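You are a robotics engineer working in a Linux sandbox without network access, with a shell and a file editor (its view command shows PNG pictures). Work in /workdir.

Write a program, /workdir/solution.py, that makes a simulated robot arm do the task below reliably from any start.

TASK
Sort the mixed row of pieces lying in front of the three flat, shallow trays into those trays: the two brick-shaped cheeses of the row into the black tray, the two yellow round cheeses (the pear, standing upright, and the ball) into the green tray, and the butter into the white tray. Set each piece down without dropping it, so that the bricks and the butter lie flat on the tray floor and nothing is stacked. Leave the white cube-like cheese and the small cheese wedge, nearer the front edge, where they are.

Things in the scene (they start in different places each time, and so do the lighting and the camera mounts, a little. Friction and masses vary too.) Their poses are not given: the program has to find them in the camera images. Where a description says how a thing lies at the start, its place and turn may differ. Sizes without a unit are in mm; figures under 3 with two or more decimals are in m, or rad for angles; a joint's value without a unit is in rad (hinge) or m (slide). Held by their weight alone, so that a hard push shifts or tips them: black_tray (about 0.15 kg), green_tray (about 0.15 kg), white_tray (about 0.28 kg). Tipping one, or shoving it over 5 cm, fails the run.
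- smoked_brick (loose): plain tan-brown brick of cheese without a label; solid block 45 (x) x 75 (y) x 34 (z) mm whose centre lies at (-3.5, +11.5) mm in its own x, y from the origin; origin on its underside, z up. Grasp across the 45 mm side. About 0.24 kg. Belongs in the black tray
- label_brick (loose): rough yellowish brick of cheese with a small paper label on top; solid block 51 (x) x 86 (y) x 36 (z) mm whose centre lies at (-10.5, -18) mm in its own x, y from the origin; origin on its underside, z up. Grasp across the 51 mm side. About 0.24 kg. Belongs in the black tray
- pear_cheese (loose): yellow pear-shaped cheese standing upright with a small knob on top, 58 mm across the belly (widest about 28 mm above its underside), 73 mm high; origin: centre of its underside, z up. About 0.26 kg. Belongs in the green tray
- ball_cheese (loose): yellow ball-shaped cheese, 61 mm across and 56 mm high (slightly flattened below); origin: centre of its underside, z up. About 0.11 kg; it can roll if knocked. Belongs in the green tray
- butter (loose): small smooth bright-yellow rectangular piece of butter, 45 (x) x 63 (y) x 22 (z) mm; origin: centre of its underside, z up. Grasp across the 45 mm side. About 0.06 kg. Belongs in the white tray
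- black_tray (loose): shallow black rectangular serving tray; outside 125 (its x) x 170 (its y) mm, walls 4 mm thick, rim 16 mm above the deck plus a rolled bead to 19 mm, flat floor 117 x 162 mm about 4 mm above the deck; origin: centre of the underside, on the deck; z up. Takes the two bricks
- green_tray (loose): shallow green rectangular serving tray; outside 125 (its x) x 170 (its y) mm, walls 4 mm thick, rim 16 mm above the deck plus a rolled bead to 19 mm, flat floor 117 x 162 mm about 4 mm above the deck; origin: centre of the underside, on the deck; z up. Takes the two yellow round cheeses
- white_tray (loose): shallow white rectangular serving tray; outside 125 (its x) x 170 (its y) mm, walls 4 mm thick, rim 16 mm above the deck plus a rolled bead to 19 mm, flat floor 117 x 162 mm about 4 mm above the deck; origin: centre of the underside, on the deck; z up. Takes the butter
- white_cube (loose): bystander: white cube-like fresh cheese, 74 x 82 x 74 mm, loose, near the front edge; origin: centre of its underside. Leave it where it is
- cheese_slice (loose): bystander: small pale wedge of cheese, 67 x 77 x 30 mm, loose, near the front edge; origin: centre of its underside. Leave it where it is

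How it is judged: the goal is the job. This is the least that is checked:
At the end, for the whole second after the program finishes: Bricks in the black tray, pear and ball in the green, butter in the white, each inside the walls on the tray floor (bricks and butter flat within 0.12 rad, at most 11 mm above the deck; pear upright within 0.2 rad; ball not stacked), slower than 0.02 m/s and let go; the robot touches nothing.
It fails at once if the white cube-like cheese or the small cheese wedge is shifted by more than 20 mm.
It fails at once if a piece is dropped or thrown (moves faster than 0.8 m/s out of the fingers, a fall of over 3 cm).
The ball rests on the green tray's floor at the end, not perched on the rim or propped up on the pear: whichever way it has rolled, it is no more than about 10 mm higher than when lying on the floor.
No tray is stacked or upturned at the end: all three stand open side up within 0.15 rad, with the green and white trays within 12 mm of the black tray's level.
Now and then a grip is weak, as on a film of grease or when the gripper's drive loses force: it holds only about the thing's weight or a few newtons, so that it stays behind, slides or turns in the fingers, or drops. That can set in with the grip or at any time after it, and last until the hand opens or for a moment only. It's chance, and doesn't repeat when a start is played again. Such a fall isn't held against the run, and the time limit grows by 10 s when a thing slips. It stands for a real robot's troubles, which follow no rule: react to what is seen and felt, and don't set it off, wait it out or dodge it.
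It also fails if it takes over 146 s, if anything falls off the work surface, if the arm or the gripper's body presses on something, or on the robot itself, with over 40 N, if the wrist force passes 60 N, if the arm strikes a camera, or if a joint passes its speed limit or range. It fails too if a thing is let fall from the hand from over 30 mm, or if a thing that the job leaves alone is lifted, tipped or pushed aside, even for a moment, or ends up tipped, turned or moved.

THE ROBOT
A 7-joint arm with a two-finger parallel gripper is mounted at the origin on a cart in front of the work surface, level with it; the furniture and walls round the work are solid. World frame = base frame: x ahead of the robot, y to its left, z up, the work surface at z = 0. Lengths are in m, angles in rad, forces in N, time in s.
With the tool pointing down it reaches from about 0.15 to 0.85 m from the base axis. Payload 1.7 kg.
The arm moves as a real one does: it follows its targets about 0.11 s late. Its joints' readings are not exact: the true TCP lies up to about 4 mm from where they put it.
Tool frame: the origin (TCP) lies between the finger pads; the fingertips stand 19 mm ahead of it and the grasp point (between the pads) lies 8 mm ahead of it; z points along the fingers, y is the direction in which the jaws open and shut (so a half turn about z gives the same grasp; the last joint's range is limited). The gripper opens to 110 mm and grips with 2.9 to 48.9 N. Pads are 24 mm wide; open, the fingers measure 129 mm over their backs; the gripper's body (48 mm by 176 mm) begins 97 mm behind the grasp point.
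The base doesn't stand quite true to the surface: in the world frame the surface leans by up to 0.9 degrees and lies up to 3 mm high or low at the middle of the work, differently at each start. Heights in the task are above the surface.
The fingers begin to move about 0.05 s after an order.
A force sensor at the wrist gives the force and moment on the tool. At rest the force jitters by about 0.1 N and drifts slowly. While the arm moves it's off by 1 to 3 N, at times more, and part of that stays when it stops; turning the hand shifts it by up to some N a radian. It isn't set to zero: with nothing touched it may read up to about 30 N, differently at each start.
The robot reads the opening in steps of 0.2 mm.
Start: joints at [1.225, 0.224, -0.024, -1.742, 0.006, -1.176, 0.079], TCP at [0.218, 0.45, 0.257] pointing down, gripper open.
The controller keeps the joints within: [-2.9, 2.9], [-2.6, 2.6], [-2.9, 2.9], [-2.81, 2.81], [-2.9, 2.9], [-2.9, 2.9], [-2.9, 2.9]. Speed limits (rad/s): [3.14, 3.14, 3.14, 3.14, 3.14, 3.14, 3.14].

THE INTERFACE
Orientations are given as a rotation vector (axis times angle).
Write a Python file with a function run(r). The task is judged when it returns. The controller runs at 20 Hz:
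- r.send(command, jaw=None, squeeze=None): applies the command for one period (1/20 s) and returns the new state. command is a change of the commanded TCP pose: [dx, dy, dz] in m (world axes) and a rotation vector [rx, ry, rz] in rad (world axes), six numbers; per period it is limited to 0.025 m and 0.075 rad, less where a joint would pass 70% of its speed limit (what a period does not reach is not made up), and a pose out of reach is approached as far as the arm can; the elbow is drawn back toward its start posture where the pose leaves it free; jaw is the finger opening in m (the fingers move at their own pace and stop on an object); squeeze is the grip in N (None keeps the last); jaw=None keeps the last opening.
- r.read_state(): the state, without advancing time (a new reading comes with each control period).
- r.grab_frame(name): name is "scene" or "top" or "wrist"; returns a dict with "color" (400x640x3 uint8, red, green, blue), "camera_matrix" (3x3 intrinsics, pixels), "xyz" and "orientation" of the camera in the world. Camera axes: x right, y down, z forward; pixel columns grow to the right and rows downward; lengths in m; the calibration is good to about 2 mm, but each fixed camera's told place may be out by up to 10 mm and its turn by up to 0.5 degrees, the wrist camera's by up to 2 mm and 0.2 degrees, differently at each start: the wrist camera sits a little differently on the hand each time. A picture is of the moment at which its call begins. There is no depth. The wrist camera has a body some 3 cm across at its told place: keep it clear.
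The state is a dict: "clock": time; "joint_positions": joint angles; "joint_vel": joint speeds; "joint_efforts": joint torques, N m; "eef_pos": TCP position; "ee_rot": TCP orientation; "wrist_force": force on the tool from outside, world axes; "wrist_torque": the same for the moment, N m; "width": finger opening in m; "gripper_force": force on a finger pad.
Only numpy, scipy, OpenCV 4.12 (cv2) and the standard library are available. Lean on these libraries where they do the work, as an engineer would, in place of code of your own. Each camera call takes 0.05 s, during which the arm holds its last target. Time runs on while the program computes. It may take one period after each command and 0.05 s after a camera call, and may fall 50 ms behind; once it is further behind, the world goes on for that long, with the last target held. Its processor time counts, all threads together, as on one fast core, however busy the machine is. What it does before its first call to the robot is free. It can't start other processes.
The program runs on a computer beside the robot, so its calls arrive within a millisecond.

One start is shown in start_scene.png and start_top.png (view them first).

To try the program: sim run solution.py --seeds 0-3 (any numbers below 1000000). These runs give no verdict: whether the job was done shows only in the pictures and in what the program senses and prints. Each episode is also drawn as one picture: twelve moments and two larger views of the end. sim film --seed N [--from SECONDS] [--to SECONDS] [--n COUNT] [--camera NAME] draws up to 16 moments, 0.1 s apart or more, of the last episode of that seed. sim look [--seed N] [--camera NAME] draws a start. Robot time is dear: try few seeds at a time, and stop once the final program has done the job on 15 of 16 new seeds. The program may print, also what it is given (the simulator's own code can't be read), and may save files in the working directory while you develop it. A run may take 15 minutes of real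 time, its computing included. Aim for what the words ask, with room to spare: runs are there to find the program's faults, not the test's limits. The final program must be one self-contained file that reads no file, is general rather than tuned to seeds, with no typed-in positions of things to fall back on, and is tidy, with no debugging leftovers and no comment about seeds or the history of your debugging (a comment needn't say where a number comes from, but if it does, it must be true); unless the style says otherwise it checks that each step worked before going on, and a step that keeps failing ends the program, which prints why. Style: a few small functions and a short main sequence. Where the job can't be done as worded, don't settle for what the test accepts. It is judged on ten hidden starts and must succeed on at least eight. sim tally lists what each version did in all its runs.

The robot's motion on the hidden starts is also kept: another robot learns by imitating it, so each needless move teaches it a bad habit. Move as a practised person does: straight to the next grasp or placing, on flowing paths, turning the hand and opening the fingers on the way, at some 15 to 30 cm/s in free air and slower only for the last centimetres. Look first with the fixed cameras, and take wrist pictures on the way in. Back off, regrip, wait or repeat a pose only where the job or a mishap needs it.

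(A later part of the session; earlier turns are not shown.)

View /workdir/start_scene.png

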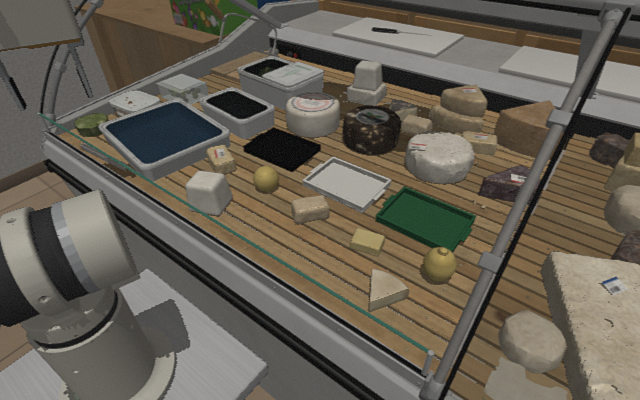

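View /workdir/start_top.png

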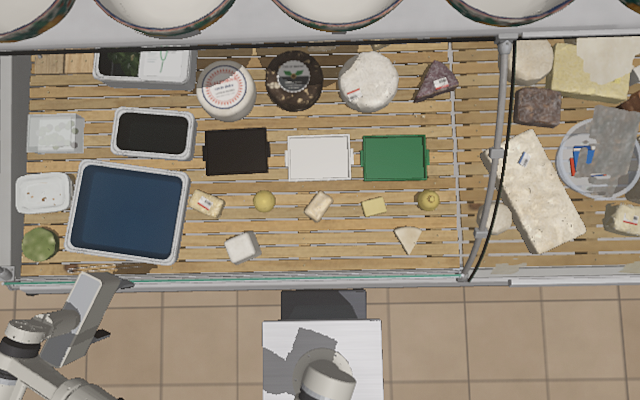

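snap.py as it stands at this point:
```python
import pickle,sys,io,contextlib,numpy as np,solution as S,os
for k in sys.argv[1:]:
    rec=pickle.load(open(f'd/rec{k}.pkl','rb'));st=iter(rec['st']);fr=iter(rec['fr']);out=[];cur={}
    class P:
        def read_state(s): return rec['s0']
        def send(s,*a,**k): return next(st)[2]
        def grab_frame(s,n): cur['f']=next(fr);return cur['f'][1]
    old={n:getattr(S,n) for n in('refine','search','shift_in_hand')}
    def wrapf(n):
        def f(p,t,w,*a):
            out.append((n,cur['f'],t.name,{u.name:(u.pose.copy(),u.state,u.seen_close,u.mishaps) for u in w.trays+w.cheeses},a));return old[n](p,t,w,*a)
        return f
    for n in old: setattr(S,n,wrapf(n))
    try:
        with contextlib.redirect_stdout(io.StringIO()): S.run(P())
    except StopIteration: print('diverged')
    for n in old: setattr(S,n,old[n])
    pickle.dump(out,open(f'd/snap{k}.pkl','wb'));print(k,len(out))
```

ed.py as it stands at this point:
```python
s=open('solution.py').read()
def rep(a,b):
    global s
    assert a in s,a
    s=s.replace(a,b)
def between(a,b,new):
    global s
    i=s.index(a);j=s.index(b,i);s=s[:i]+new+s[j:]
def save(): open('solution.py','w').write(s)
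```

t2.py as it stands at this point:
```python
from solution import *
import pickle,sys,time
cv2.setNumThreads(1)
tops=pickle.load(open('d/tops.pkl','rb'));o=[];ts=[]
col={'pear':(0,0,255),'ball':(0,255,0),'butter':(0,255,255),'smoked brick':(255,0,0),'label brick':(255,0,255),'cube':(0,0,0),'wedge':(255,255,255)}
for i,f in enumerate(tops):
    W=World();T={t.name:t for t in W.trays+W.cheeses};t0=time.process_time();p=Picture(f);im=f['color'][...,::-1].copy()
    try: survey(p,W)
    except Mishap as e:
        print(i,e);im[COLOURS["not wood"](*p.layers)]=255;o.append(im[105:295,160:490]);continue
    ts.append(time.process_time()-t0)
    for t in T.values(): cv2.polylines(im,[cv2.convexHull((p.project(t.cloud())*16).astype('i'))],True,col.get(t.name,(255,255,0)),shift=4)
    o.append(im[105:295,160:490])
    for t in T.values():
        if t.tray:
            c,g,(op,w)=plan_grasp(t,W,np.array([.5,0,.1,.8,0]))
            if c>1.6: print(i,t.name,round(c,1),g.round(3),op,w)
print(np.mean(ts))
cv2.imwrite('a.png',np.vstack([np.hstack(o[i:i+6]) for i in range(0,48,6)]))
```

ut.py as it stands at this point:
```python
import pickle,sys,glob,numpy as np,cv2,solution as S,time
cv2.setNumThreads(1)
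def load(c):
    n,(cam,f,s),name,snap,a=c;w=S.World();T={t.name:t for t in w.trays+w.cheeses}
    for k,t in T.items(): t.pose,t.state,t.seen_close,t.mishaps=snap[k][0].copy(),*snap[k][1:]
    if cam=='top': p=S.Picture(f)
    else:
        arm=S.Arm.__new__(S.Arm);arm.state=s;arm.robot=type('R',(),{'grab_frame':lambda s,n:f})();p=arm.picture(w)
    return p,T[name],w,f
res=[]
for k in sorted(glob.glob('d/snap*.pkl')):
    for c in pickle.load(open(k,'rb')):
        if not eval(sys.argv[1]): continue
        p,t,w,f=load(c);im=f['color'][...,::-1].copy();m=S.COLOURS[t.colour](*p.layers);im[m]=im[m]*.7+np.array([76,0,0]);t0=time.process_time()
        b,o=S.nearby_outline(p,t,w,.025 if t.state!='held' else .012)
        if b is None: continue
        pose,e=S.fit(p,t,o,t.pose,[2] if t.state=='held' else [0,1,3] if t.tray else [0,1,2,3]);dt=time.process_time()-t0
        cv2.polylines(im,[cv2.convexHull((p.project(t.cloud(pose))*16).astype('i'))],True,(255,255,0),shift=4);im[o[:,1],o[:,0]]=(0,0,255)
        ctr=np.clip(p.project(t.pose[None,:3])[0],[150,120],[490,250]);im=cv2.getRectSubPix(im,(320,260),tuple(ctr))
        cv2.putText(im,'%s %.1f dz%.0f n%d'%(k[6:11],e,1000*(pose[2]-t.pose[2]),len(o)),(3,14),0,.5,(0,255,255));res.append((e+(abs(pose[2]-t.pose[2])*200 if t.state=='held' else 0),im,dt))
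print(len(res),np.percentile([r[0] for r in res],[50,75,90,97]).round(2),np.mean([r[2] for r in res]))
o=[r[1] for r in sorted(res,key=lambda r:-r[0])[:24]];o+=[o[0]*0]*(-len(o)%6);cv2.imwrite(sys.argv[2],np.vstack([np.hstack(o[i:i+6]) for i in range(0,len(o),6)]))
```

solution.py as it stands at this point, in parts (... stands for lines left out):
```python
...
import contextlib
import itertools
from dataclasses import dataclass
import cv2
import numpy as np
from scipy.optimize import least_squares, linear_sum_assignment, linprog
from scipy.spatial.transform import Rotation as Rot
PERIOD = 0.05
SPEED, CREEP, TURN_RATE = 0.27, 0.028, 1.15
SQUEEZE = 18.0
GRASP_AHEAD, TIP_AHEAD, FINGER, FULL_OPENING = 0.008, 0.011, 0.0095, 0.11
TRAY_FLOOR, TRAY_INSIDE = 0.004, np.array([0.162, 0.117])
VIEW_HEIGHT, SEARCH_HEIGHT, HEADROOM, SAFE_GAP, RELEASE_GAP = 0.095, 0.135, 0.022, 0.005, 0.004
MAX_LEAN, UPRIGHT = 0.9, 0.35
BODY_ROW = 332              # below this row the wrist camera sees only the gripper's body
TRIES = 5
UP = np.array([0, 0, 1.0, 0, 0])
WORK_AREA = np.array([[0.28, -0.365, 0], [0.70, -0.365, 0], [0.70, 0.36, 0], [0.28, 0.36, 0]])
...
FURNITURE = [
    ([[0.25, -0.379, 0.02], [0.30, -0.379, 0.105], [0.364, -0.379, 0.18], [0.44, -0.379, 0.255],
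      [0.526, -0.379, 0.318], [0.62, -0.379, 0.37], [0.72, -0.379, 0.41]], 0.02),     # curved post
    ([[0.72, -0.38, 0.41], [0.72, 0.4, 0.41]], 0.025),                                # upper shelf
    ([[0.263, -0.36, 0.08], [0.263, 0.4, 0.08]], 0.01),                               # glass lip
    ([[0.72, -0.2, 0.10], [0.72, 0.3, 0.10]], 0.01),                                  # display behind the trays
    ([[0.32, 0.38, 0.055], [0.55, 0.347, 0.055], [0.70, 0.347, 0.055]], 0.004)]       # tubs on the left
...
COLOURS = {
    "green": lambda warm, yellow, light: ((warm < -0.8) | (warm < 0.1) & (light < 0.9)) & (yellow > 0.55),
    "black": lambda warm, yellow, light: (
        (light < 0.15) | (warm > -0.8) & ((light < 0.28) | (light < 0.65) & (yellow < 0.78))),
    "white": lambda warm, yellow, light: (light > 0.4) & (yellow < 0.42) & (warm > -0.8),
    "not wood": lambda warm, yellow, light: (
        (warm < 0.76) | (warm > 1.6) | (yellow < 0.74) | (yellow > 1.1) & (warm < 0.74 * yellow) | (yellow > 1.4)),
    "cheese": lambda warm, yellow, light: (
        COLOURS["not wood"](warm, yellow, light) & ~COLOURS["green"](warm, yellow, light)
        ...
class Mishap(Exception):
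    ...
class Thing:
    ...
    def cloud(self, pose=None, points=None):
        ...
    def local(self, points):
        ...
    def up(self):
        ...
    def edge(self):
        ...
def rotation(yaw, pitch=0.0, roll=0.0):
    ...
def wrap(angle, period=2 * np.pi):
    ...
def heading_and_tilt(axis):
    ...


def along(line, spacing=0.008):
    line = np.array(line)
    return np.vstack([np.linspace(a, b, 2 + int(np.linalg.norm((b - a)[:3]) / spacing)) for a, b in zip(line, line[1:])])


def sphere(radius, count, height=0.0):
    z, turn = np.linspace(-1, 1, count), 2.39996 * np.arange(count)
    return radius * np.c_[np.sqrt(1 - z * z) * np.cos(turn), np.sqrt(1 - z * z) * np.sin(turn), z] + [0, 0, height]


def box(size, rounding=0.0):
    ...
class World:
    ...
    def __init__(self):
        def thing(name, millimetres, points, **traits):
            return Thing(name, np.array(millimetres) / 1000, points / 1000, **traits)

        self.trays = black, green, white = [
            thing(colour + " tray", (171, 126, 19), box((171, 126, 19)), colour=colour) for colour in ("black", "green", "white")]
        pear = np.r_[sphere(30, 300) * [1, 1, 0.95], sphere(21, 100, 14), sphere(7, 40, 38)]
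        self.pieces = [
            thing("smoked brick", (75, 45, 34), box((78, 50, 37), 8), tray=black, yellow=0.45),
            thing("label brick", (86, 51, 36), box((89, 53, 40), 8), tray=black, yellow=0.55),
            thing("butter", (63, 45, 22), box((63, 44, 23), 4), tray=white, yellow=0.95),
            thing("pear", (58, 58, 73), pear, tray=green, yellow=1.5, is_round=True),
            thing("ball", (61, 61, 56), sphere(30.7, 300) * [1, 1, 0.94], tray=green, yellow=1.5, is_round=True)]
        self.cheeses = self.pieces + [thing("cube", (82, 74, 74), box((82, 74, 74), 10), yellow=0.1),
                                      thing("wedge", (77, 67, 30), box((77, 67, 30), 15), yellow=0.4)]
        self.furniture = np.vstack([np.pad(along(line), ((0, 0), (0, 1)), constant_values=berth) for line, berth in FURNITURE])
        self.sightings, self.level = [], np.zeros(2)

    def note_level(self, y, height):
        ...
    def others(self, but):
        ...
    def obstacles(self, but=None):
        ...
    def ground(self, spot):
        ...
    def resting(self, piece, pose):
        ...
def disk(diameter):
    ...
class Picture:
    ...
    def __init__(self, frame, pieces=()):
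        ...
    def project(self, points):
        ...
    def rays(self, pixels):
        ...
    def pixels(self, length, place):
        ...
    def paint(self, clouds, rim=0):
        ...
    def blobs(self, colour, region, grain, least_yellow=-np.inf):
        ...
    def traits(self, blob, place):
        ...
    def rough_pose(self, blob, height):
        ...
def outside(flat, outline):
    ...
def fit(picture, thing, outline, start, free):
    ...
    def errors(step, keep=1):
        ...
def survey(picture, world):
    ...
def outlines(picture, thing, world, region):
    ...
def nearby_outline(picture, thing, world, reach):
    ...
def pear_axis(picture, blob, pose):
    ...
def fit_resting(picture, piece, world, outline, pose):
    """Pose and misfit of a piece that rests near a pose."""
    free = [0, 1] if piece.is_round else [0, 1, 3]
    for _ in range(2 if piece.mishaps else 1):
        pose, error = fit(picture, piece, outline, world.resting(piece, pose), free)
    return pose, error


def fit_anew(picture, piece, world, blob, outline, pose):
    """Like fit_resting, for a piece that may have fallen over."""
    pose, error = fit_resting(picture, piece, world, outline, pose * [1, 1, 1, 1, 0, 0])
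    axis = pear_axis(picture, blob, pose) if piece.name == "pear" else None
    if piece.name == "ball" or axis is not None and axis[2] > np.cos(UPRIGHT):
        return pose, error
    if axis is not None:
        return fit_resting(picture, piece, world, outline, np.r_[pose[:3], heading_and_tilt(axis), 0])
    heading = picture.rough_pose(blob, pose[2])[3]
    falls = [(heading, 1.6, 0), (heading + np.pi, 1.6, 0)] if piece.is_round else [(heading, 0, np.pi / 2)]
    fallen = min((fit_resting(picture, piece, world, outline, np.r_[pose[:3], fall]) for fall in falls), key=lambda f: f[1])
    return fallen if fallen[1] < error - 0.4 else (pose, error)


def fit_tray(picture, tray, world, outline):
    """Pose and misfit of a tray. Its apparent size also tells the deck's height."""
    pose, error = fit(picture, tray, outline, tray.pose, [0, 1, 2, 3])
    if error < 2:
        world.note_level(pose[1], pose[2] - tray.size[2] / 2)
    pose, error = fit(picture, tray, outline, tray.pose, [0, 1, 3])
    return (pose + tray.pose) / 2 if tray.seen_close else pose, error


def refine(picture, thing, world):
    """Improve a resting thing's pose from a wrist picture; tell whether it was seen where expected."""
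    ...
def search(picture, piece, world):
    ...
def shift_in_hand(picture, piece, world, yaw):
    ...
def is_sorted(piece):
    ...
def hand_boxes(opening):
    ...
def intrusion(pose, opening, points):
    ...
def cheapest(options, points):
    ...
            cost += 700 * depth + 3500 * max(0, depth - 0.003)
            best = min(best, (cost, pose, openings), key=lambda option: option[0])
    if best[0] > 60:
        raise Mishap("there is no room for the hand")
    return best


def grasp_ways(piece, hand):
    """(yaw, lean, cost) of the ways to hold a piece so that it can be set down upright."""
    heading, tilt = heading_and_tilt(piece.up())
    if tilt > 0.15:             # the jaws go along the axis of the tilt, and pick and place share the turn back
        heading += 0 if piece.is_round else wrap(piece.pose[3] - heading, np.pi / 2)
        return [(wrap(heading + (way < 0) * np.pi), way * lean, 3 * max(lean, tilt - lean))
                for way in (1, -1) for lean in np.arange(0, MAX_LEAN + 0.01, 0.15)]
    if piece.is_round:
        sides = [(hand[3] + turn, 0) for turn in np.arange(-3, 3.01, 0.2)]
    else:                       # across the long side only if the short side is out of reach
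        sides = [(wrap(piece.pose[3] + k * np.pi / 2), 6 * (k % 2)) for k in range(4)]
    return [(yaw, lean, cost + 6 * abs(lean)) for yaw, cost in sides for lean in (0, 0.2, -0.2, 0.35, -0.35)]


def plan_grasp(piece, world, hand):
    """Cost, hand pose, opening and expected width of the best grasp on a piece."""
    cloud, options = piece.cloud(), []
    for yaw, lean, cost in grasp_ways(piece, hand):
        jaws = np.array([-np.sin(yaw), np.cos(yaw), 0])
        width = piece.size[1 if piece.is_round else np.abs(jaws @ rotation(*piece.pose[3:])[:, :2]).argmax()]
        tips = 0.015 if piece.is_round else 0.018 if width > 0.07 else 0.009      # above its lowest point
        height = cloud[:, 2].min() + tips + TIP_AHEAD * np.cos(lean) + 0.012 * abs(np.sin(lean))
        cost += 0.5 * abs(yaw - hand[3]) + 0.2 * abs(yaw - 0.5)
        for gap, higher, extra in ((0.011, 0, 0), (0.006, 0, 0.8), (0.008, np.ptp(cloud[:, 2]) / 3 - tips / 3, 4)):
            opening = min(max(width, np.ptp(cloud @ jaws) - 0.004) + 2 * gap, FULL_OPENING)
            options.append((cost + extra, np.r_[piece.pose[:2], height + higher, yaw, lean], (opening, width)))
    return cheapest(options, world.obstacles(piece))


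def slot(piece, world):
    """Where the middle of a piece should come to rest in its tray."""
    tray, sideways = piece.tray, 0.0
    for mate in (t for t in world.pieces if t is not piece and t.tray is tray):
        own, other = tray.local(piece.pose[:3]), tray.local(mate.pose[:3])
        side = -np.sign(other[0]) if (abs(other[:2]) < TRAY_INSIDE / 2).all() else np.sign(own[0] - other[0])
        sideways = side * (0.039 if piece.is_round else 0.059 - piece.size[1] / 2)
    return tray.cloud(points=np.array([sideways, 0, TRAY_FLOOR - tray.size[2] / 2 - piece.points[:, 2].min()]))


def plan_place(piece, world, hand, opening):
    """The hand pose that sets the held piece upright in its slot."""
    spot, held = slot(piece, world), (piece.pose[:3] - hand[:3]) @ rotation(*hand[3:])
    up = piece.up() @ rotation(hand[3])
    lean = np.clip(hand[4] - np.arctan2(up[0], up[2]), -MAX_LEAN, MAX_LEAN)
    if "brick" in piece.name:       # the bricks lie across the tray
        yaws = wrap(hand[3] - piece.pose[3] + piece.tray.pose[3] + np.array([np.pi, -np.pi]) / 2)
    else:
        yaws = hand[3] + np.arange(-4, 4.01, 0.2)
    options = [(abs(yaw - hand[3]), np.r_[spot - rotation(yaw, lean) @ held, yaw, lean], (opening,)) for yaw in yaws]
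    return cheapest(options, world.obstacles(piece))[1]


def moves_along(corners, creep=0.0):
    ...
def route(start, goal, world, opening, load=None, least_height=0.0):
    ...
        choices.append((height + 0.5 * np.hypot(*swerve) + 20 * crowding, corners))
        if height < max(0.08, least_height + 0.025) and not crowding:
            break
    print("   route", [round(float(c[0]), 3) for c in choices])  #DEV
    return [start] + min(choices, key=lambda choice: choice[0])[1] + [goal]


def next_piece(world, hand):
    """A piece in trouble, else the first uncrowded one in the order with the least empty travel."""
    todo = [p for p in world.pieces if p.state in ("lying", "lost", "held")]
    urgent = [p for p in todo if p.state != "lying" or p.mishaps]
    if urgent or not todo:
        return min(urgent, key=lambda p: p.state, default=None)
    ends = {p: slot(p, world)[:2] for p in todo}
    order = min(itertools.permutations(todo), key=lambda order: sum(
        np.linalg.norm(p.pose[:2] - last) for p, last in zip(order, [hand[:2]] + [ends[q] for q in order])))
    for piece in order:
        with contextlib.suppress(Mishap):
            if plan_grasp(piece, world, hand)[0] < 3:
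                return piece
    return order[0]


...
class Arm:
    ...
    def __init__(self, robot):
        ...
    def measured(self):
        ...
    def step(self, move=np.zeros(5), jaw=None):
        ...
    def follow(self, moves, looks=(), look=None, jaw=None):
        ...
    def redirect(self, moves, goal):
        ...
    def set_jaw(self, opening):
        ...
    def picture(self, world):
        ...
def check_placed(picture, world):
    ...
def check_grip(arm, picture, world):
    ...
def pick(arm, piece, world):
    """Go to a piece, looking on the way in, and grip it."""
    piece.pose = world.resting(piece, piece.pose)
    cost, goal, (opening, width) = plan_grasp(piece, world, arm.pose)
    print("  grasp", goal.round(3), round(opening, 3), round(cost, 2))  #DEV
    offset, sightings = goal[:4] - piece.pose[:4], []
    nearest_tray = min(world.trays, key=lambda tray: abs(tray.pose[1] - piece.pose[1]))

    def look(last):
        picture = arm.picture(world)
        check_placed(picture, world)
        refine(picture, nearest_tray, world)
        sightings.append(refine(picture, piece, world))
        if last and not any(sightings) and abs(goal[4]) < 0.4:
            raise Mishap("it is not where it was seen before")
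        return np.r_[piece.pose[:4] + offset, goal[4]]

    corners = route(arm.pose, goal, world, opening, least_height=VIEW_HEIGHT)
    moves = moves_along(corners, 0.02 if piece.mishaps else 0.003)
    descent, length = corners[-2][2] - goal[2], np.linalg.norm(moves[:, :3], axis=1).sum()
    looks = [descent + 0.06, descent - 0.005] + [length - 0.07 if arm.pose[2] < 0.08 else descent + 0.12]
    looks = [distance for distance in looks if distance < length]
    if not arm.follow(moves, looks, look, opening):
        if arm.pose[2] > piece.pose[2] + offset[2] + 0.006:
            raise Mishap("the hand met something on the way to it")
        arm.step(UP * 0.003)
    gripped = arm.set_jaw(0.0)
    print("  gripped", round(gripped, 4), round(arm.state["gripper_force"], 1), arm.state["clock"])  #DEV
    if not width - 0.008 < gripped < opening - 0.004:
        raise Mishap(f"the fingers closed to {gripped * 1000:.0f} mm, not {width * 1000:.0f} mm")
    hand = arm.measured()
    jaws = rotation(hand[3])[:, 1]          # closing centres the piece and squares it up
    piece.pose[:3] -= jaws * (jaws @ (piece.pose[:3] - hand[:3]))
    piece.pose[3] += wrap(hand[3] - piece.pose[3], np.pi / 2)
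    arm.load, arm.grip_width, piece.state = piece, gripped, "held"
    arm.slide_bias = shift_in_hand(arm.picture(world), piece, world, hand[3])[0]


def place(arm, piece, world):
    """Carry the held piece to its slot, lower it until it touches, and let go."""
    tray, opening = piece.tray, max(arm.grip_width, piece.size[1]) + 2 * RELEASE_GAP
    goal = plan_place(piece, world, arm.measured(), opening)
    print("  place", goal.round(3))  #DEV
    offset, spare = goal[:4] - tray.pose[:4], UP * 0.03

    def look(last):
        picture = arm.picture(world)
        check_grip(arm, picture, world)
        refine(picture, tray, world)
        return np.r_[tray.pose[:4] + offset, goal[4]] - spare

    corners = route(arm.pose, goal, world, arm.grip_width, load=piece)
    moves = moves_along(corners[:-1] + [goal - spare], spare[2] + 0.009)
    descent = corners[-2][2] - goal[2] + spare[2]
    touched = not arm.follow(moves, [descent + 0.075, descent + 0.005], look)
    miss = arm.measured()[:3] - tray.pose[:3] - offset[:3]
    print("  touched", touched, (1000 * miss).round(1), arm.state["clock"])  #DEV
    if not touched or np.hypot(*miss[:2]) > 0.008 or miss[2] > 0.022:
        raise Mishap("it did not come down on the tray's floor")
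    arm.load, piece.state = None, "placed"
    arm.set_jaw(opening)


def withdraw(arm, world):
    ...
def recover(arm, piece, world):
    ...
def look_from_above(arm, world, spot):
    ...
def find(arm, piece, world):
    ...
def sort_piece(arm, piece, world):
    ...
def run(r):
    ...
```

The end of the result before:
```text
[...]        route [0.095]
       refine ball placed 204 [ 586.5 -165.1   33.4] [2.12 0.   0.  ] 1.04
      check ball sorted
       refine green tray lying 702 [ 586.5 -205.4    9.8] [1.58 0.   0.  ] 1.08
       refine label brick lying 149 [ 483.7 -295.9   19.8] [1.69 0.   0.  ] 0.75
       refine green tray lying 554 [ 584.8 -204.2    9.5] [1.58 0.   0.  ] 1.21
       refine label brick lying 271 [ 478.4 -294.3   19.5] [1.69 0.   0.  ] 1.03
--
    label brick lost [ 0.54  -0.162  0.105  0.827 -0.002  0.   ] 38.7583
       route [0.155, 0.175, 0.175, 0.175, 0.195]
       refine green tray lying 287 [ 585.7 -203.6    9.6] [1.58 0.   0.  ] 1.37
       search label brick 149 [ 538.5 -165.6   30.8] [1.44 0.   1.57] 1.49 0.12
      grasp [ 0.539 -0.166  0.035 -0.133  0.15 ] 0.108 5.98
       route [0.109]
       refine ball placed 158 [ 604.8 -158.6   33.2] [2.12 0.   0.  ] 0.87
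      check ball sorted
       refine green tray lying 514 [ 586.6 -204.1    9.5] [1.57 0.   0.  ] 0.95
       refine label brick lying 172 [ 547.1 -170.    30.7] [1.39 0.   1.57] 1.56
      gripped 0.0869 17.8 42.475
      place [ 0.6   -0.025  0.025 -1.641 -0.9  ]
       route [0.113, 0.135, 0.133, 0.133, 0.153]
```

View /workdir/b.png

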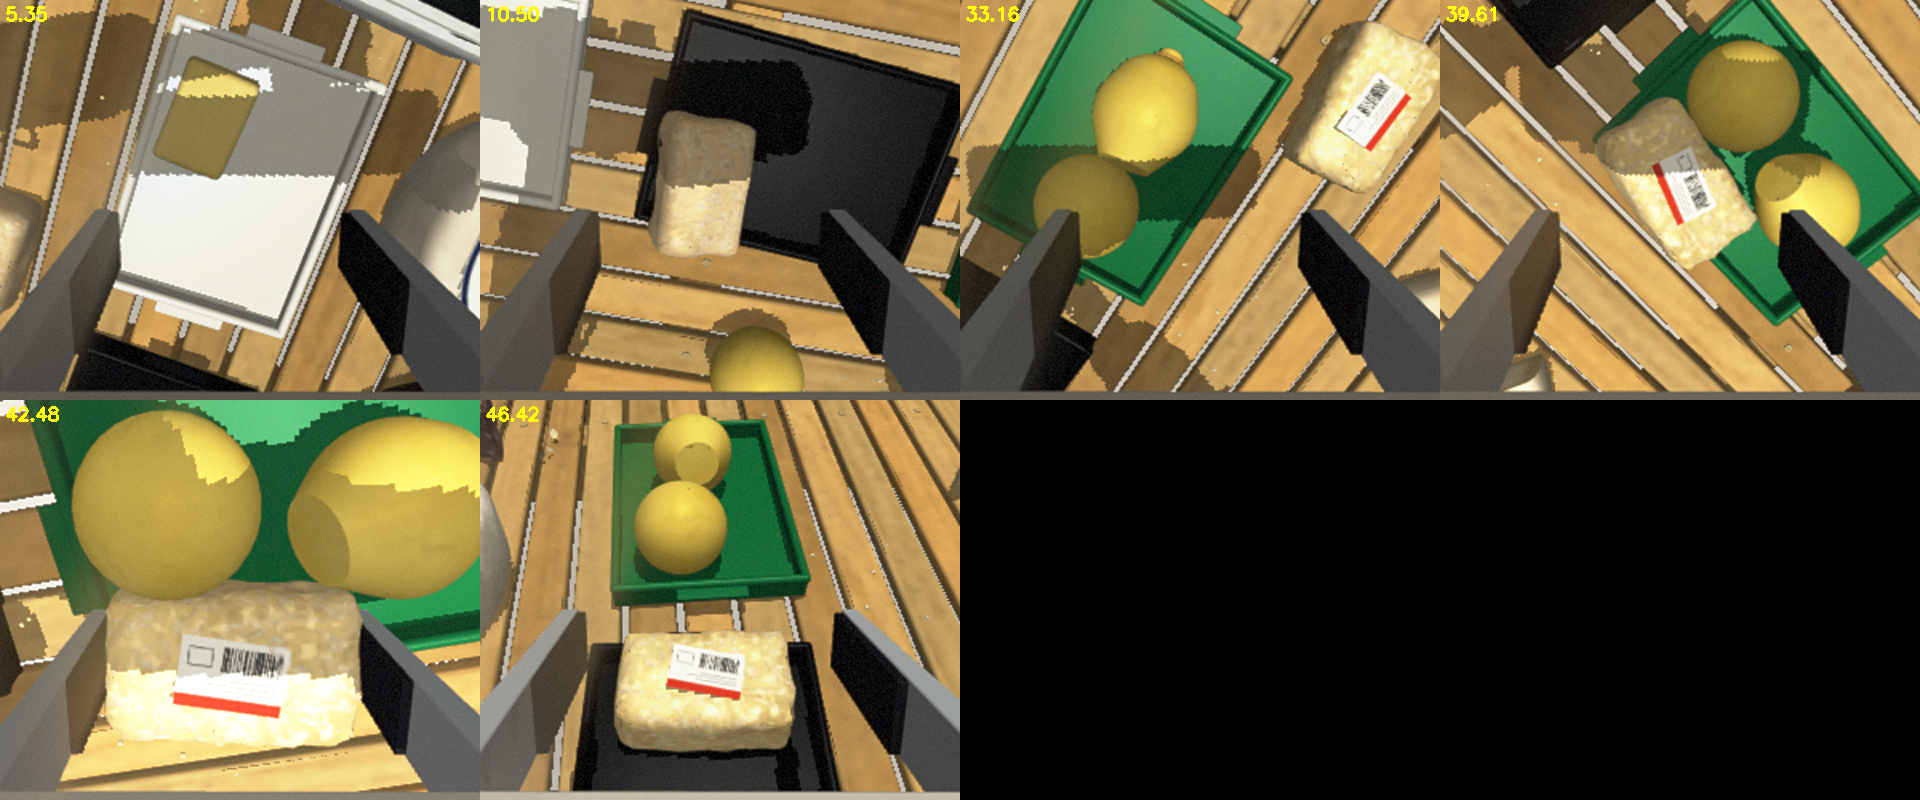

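```bash
cd /workdir; python3 snap.py 76359 61469; python3 - <<'E'
from ed import *
between("def sphere(","def box(",'''def lathe(radii, heights):
    """Points on a body of revolution."""
    turn = np.linspace(0, 2 * np.pi, 28, endpoint=False)
    return np.vstack([np.c_[r * np.cos(turn), r * np.sin(turn), np.full(len(turn), z)] for r, z in zip(radii, heights)])


''')
between("        pear = np.r_[sphere","        self.pieces = [",'''        pear = lathe([12, 18, 23.5, 28, 30, 29.6, 26.5, 21, 15, 11, 6], np.array([0, 5, 11, 19, 28, 37, 46, 54, 60, 65, 72]) - 28)
        arc = np.linspace(0.15, np.pi - 0.15, 14)
''')
rep("sphere(30.7, 300) * [1, 1, 0.94]","lathe(30.7 * np.sin(arc), 29 * np.cos(arc))")
between("def fit_anew","def fit_tray",'''def fit_anew(picture, piece, world, blob, outline, pose):
    """Like fit_resting, for a piece that may have fallen over."""
    def tilted(*angles):
        return fit_resting(picture, piece, world, outline, np.r_[pose[:3], angles])

    pose, error = tilted(pose[3], 0, 0)
    heading = picture.rough_pose(blob, pose[2])[3]
    if piece.name == "pear":
        axis = pear_axis(picture, blob, pose)
        if axis is None:        # only a fallen pear hides its string
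            return min((tilted(heading + turn, 1.75, 0) for turn in (0, np.pi)), key=lambda fitted: fitted[1])
        return tilted(*heading_and_tilt(axis), 0) if axis[2] < np.cos(UPRIGHT) else (pose, error)
    if not piece.is_round and error > 1.2:
        on_side = tilted(heading, 0, np.pi / 2)
        if on_side[1] < error - (1.2 if pose[4:].any() else 0.6):
            return on_side
    return pose, error


''')
between("def grasp_ways","def plan_grasp",'''def grasp_ways(piece, hand):
    """(yaw, lean, cost) of the ways to hold a piece."""
    if piece.is_round:
        sides = [(hand[3] + turn, 0) for turn in np.arange(-3, 3.01, 0.2)]
    else:                       # across the long side only if the short side is out of reach
        sides = [(wrap(piece.pose[3] + k * np.pi / 2), 6 * (k % 2)) for k in range(4)]
    heading, tilt = heading_and_tilt(piece.up())
    if tilt < 0.15:
        return [(yaw, lean, cost + 6 * abs(lean)) for yaw, cost in sides for lean in (0, 0.2, -0.2, 0.35, -0.35)]
    # To right it, the jaws go along the axis of the tilt, and pick and place share the turn back.
    # Where there is no room for that, it is first carried into its tray as it lies.
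    heading += 0 if piece.is_round else wrap(piece.pose[3] - heading, np.pi / 2)
    return [(wrap(heading + (way < 0) * np.pi), way * lean, 3 * max(lean, tilt - lean))
            for way in (1, -1) for lean in np.arange(0, MAX_LEAN + 0.01, 0.15)] + [(yaw, 0, cost + 5 + 3 * tilt) for yaw, cost in sides]


''')
rep("np.abs(jaws @ rotation(*piece.pose[3:])[:, :2]).argmax()]","np.abs(jaws @ rotation(*piece.pose[3:])).argmax()]")
rep("width = piece.size[1 if piece.is_round else np.abs","width = piece.size[np.abs")
rep('''    lean = np.clip(hand[4] - np.arctan2(up[0], up[2]), -MAX_LEAN, MAX_LEAN)
''','''    lean = np.clip(hand[4] - np.arctan2(up[0], up[2]) * (abs(up[1]) < 0.7), -MAX_LEAN, MAX_LEAN)
    lowest = ((piece.cloud() - piece.pose[:3]) @ rotation(*hand[3:]) @ rotation(0, lean)[2]).min()
    spot[2] -= lowest
''')
rep('"""Where the middle of a piece should come to rest in its tray."""','"""The spot on its tray\'s floor where a piece should stand."""')
rep("TRAY_FLOOR - tray.size[2] / 2 - piece.points[:, 2].min()]","TRAY_FLOOR - tray.size[2] / 2]")
between("    descent, length = corners","    if not arm.follow(moves, looks",'''    looks = corner_looks(corners) + ([] if nearest_tray.seen_close else [corners[-2][2] - goal[2] + 0.07])
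''')
rep('''    descent = corners[-2][2] - goal[2] + spare[2]
    touched = not arm.follow(moves, [descent + 0.075, descent + 0.005], look)
''','''    touched = not arm.follow(moves, corner_looks(corners) + spare[2], look)
''')
rep("corner_looks(corners) + spare[2]","[distance + spare[2] for distance in corner_looks(corners)]")
rep('''def next_piece''','''def corner_looks(corners):
    """Distances left to go at which to take pictures: at the top of the rise and before the descent, where the hand is slow."""
    legs = np.linalg.norm(np.diff(corners, axis=0)[:, :3], axis=1)
    return [legs[-1]] + ([legs[1:].sum() - 0.012] if legs[0] > 0.01 else [])


def next_piece''')
rep("[] if nearest_tray.seen_close else [corners[-2][2] - goal[2] + 0.07]","[] if world.sightings else [corners[-2][2] - goal[2] + early for early in (0.06, 0.13)]")
save()
E
cat > t6.py <<'E'
import sys;sys.argv=['','False','x'];exec(open('ut.py').read().split('res=[]')[0])
import contextlib,io
for k in sorted(glob.glob('d/snap*.pkl')):
    for c in pickle.load(open(k,'rb')):
        if c[1][0]!='wrist': continue
        if c[0]=='search' and k[6:11] in('76359','61469'):
            p,t,w,f=load(c);print(k,end='');S.search(p,t,w)
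        if c[0]=='refine' and c[2]=='pear':
            p,t,w,f=load(c);S.refine(p,t,w)
E
python3 t6.py; python3 t2.py; grep -B1 "pear placed" log1.txt log2.txt | grep -c "pear axis"; grep -c "pear placed" log1.txt log2.txt
```

```text
diverged
76359 72
diverged
61469 24
   refine pear lying 141 [473.5 134.   28. ] [0.07 0.   0.  ] 0.68
   refine pear lying 193 [475.3 136.   28. ] [0.07 0.   0.  ] 0.55
     pear axis 0.38 [-0.02 -0.    1.  ]
   refine pear placed 212 [601.  -45.5  32. ] [-0.31  0.    0.  ] 1.01
   refine pear lying 160 [435.8  36.6  28. ] [3.04 0.   0.  ] 0.78
   refine pear lying 190 [436.7  37.   28. ] [3.04 0.   0.  ] 0.74
     pear axis 0.28 [-0.03  0.02  1.  ]
   refine pear placed 226 [ 609.2 -257.5   32. ] [2.32 0.   0.  ] 0.96
   refine pear lying 170 [ 464.6 -147.6   28. ] [3.1 0.  0. ] 0.61
   refine pear lying 118 [ 464.  -147.5   28. ] [3.1 0.  0. ] 0.66
   refine pear lying 170 [ 464.  -146.2   28. ] [3.1 0.  0. ] 1.23
     pear axis 0.31 [-0.03  0.    1.  ]
   refine pear placed 221 [ 623.6 -254.3   32. ] [2.73 0.   0.  ] 1.08
   refine pear lying 79 [ 469.3 -148.1   28. ] [1.55 0.   0.  ] 0.87
   refine pear lying 197 [ 471.3 -146.6   28. ] [1.55 0.   0.  ] 1.57
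     pear axis 0.27 [-0.03 -0.03  1.  ]
   refine pear placed 210 [ 611.2 -245.1   32. ] [2.16 0.   0.  ] 2.01
d/snap61469.pkl   search label brick 150 [511.1 313.9  26.5] [0.34 0.   1.57] 1.93 0.16
d/snap61469.pkld/snap61469.pkl   search label brick 213 [514.7 309.5  26.5] [0.6  0.   1.57] 0.84 0.22
d/snap61469.pkl   search label brick 273 [514.4 310.6  26.5] [0.6  0.   1.57] 1.03 0.13
d/snap61469.pkl   search label brick 256 [513.6 310.1  26.5] [0.6  0.   1.57] 1.07 0.13
d/snap76359.pkl   search butter 195 [574.2 262.   15.5] [1.48 0.   0.  ] 0.49 0.12
d/snap76359.pkl   search smoked brick 249 [577.   59.9  29.4] [0.04 0.22 0.03] 1.12 0.12
d/snap76359.pkld/snap76359.pkl   search ball 183 [360.9 -67.2  28.7] [3.14 0.   0.  ] 0.32 0.1
   refine pear lying 198 [ 459.9 -131.3   28. ] [0.64 0.   0.  ] 0.89
d/snap76359.pkl   search pear 186 [ 583.9 -228.1   34.7] [4.39 1.75 0.  ] 2.28 0.08
d/snap76359.pkl   search label brick 230 [ 587.  -154.7   24. ] [3.05 0.   0.  ] 2.02 0.9
d/snap76359.pkl   search label brick 335 [ 586.6 -154.6   24. ] [2.92 0.   0.  ] 3.76 1.09
d/snap76359.pkl   search label brick 264 [ 559.2 -108.5   39.3] [ 2.27 -0.02 -0.02] 3.75 0.22
   refine pear lying 166 [464.2 292.8  28. ] [2.08 0.   0.  ] 0.59
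   refine pear lying 130 [463.3 293.2  28. ] [2.08 0.   0.  ] 0.64
   refine pear lying 190 [462.9 293.2  28. ] [2.08 0.   0.  ] 0.5
     pear axis 0.4 [ 0.01 -0.03  1.  ]
   refine pear placed 223 [600.1  51.   32. ] [2.69 0.   0.  ] 1.09
   refine pear lying 132 [ 467.2 -294.1   28. ] [3.08 0.   0.  ] 0.77
   refine pear lying 201 [ 467.2 -293.9   28. ] [3.08 0.   0.  ] 0.72
     pear axis 0.35 [ 0.   -0.02  1.  ]
   refine pear placed 225 [608.9 -46.8  32. ] [-2.19  0.    0.  ] 1.15
12 butter 7.4 [ 0.455 -0.325  0.022  1.01   0.2  ] 0.08499999999999999 0.063
15 label brick 2.7 [ 0.483 -0.122  0.02   1.431  0.   ] 0.063 0.051
36 smoked brick 2.4 [ 0.464 -0.289  0.022 -1.059 -0.2  ] 0.068 0.045
0.08557638433333337
12
log1.txt:6
log2.txt:6
```

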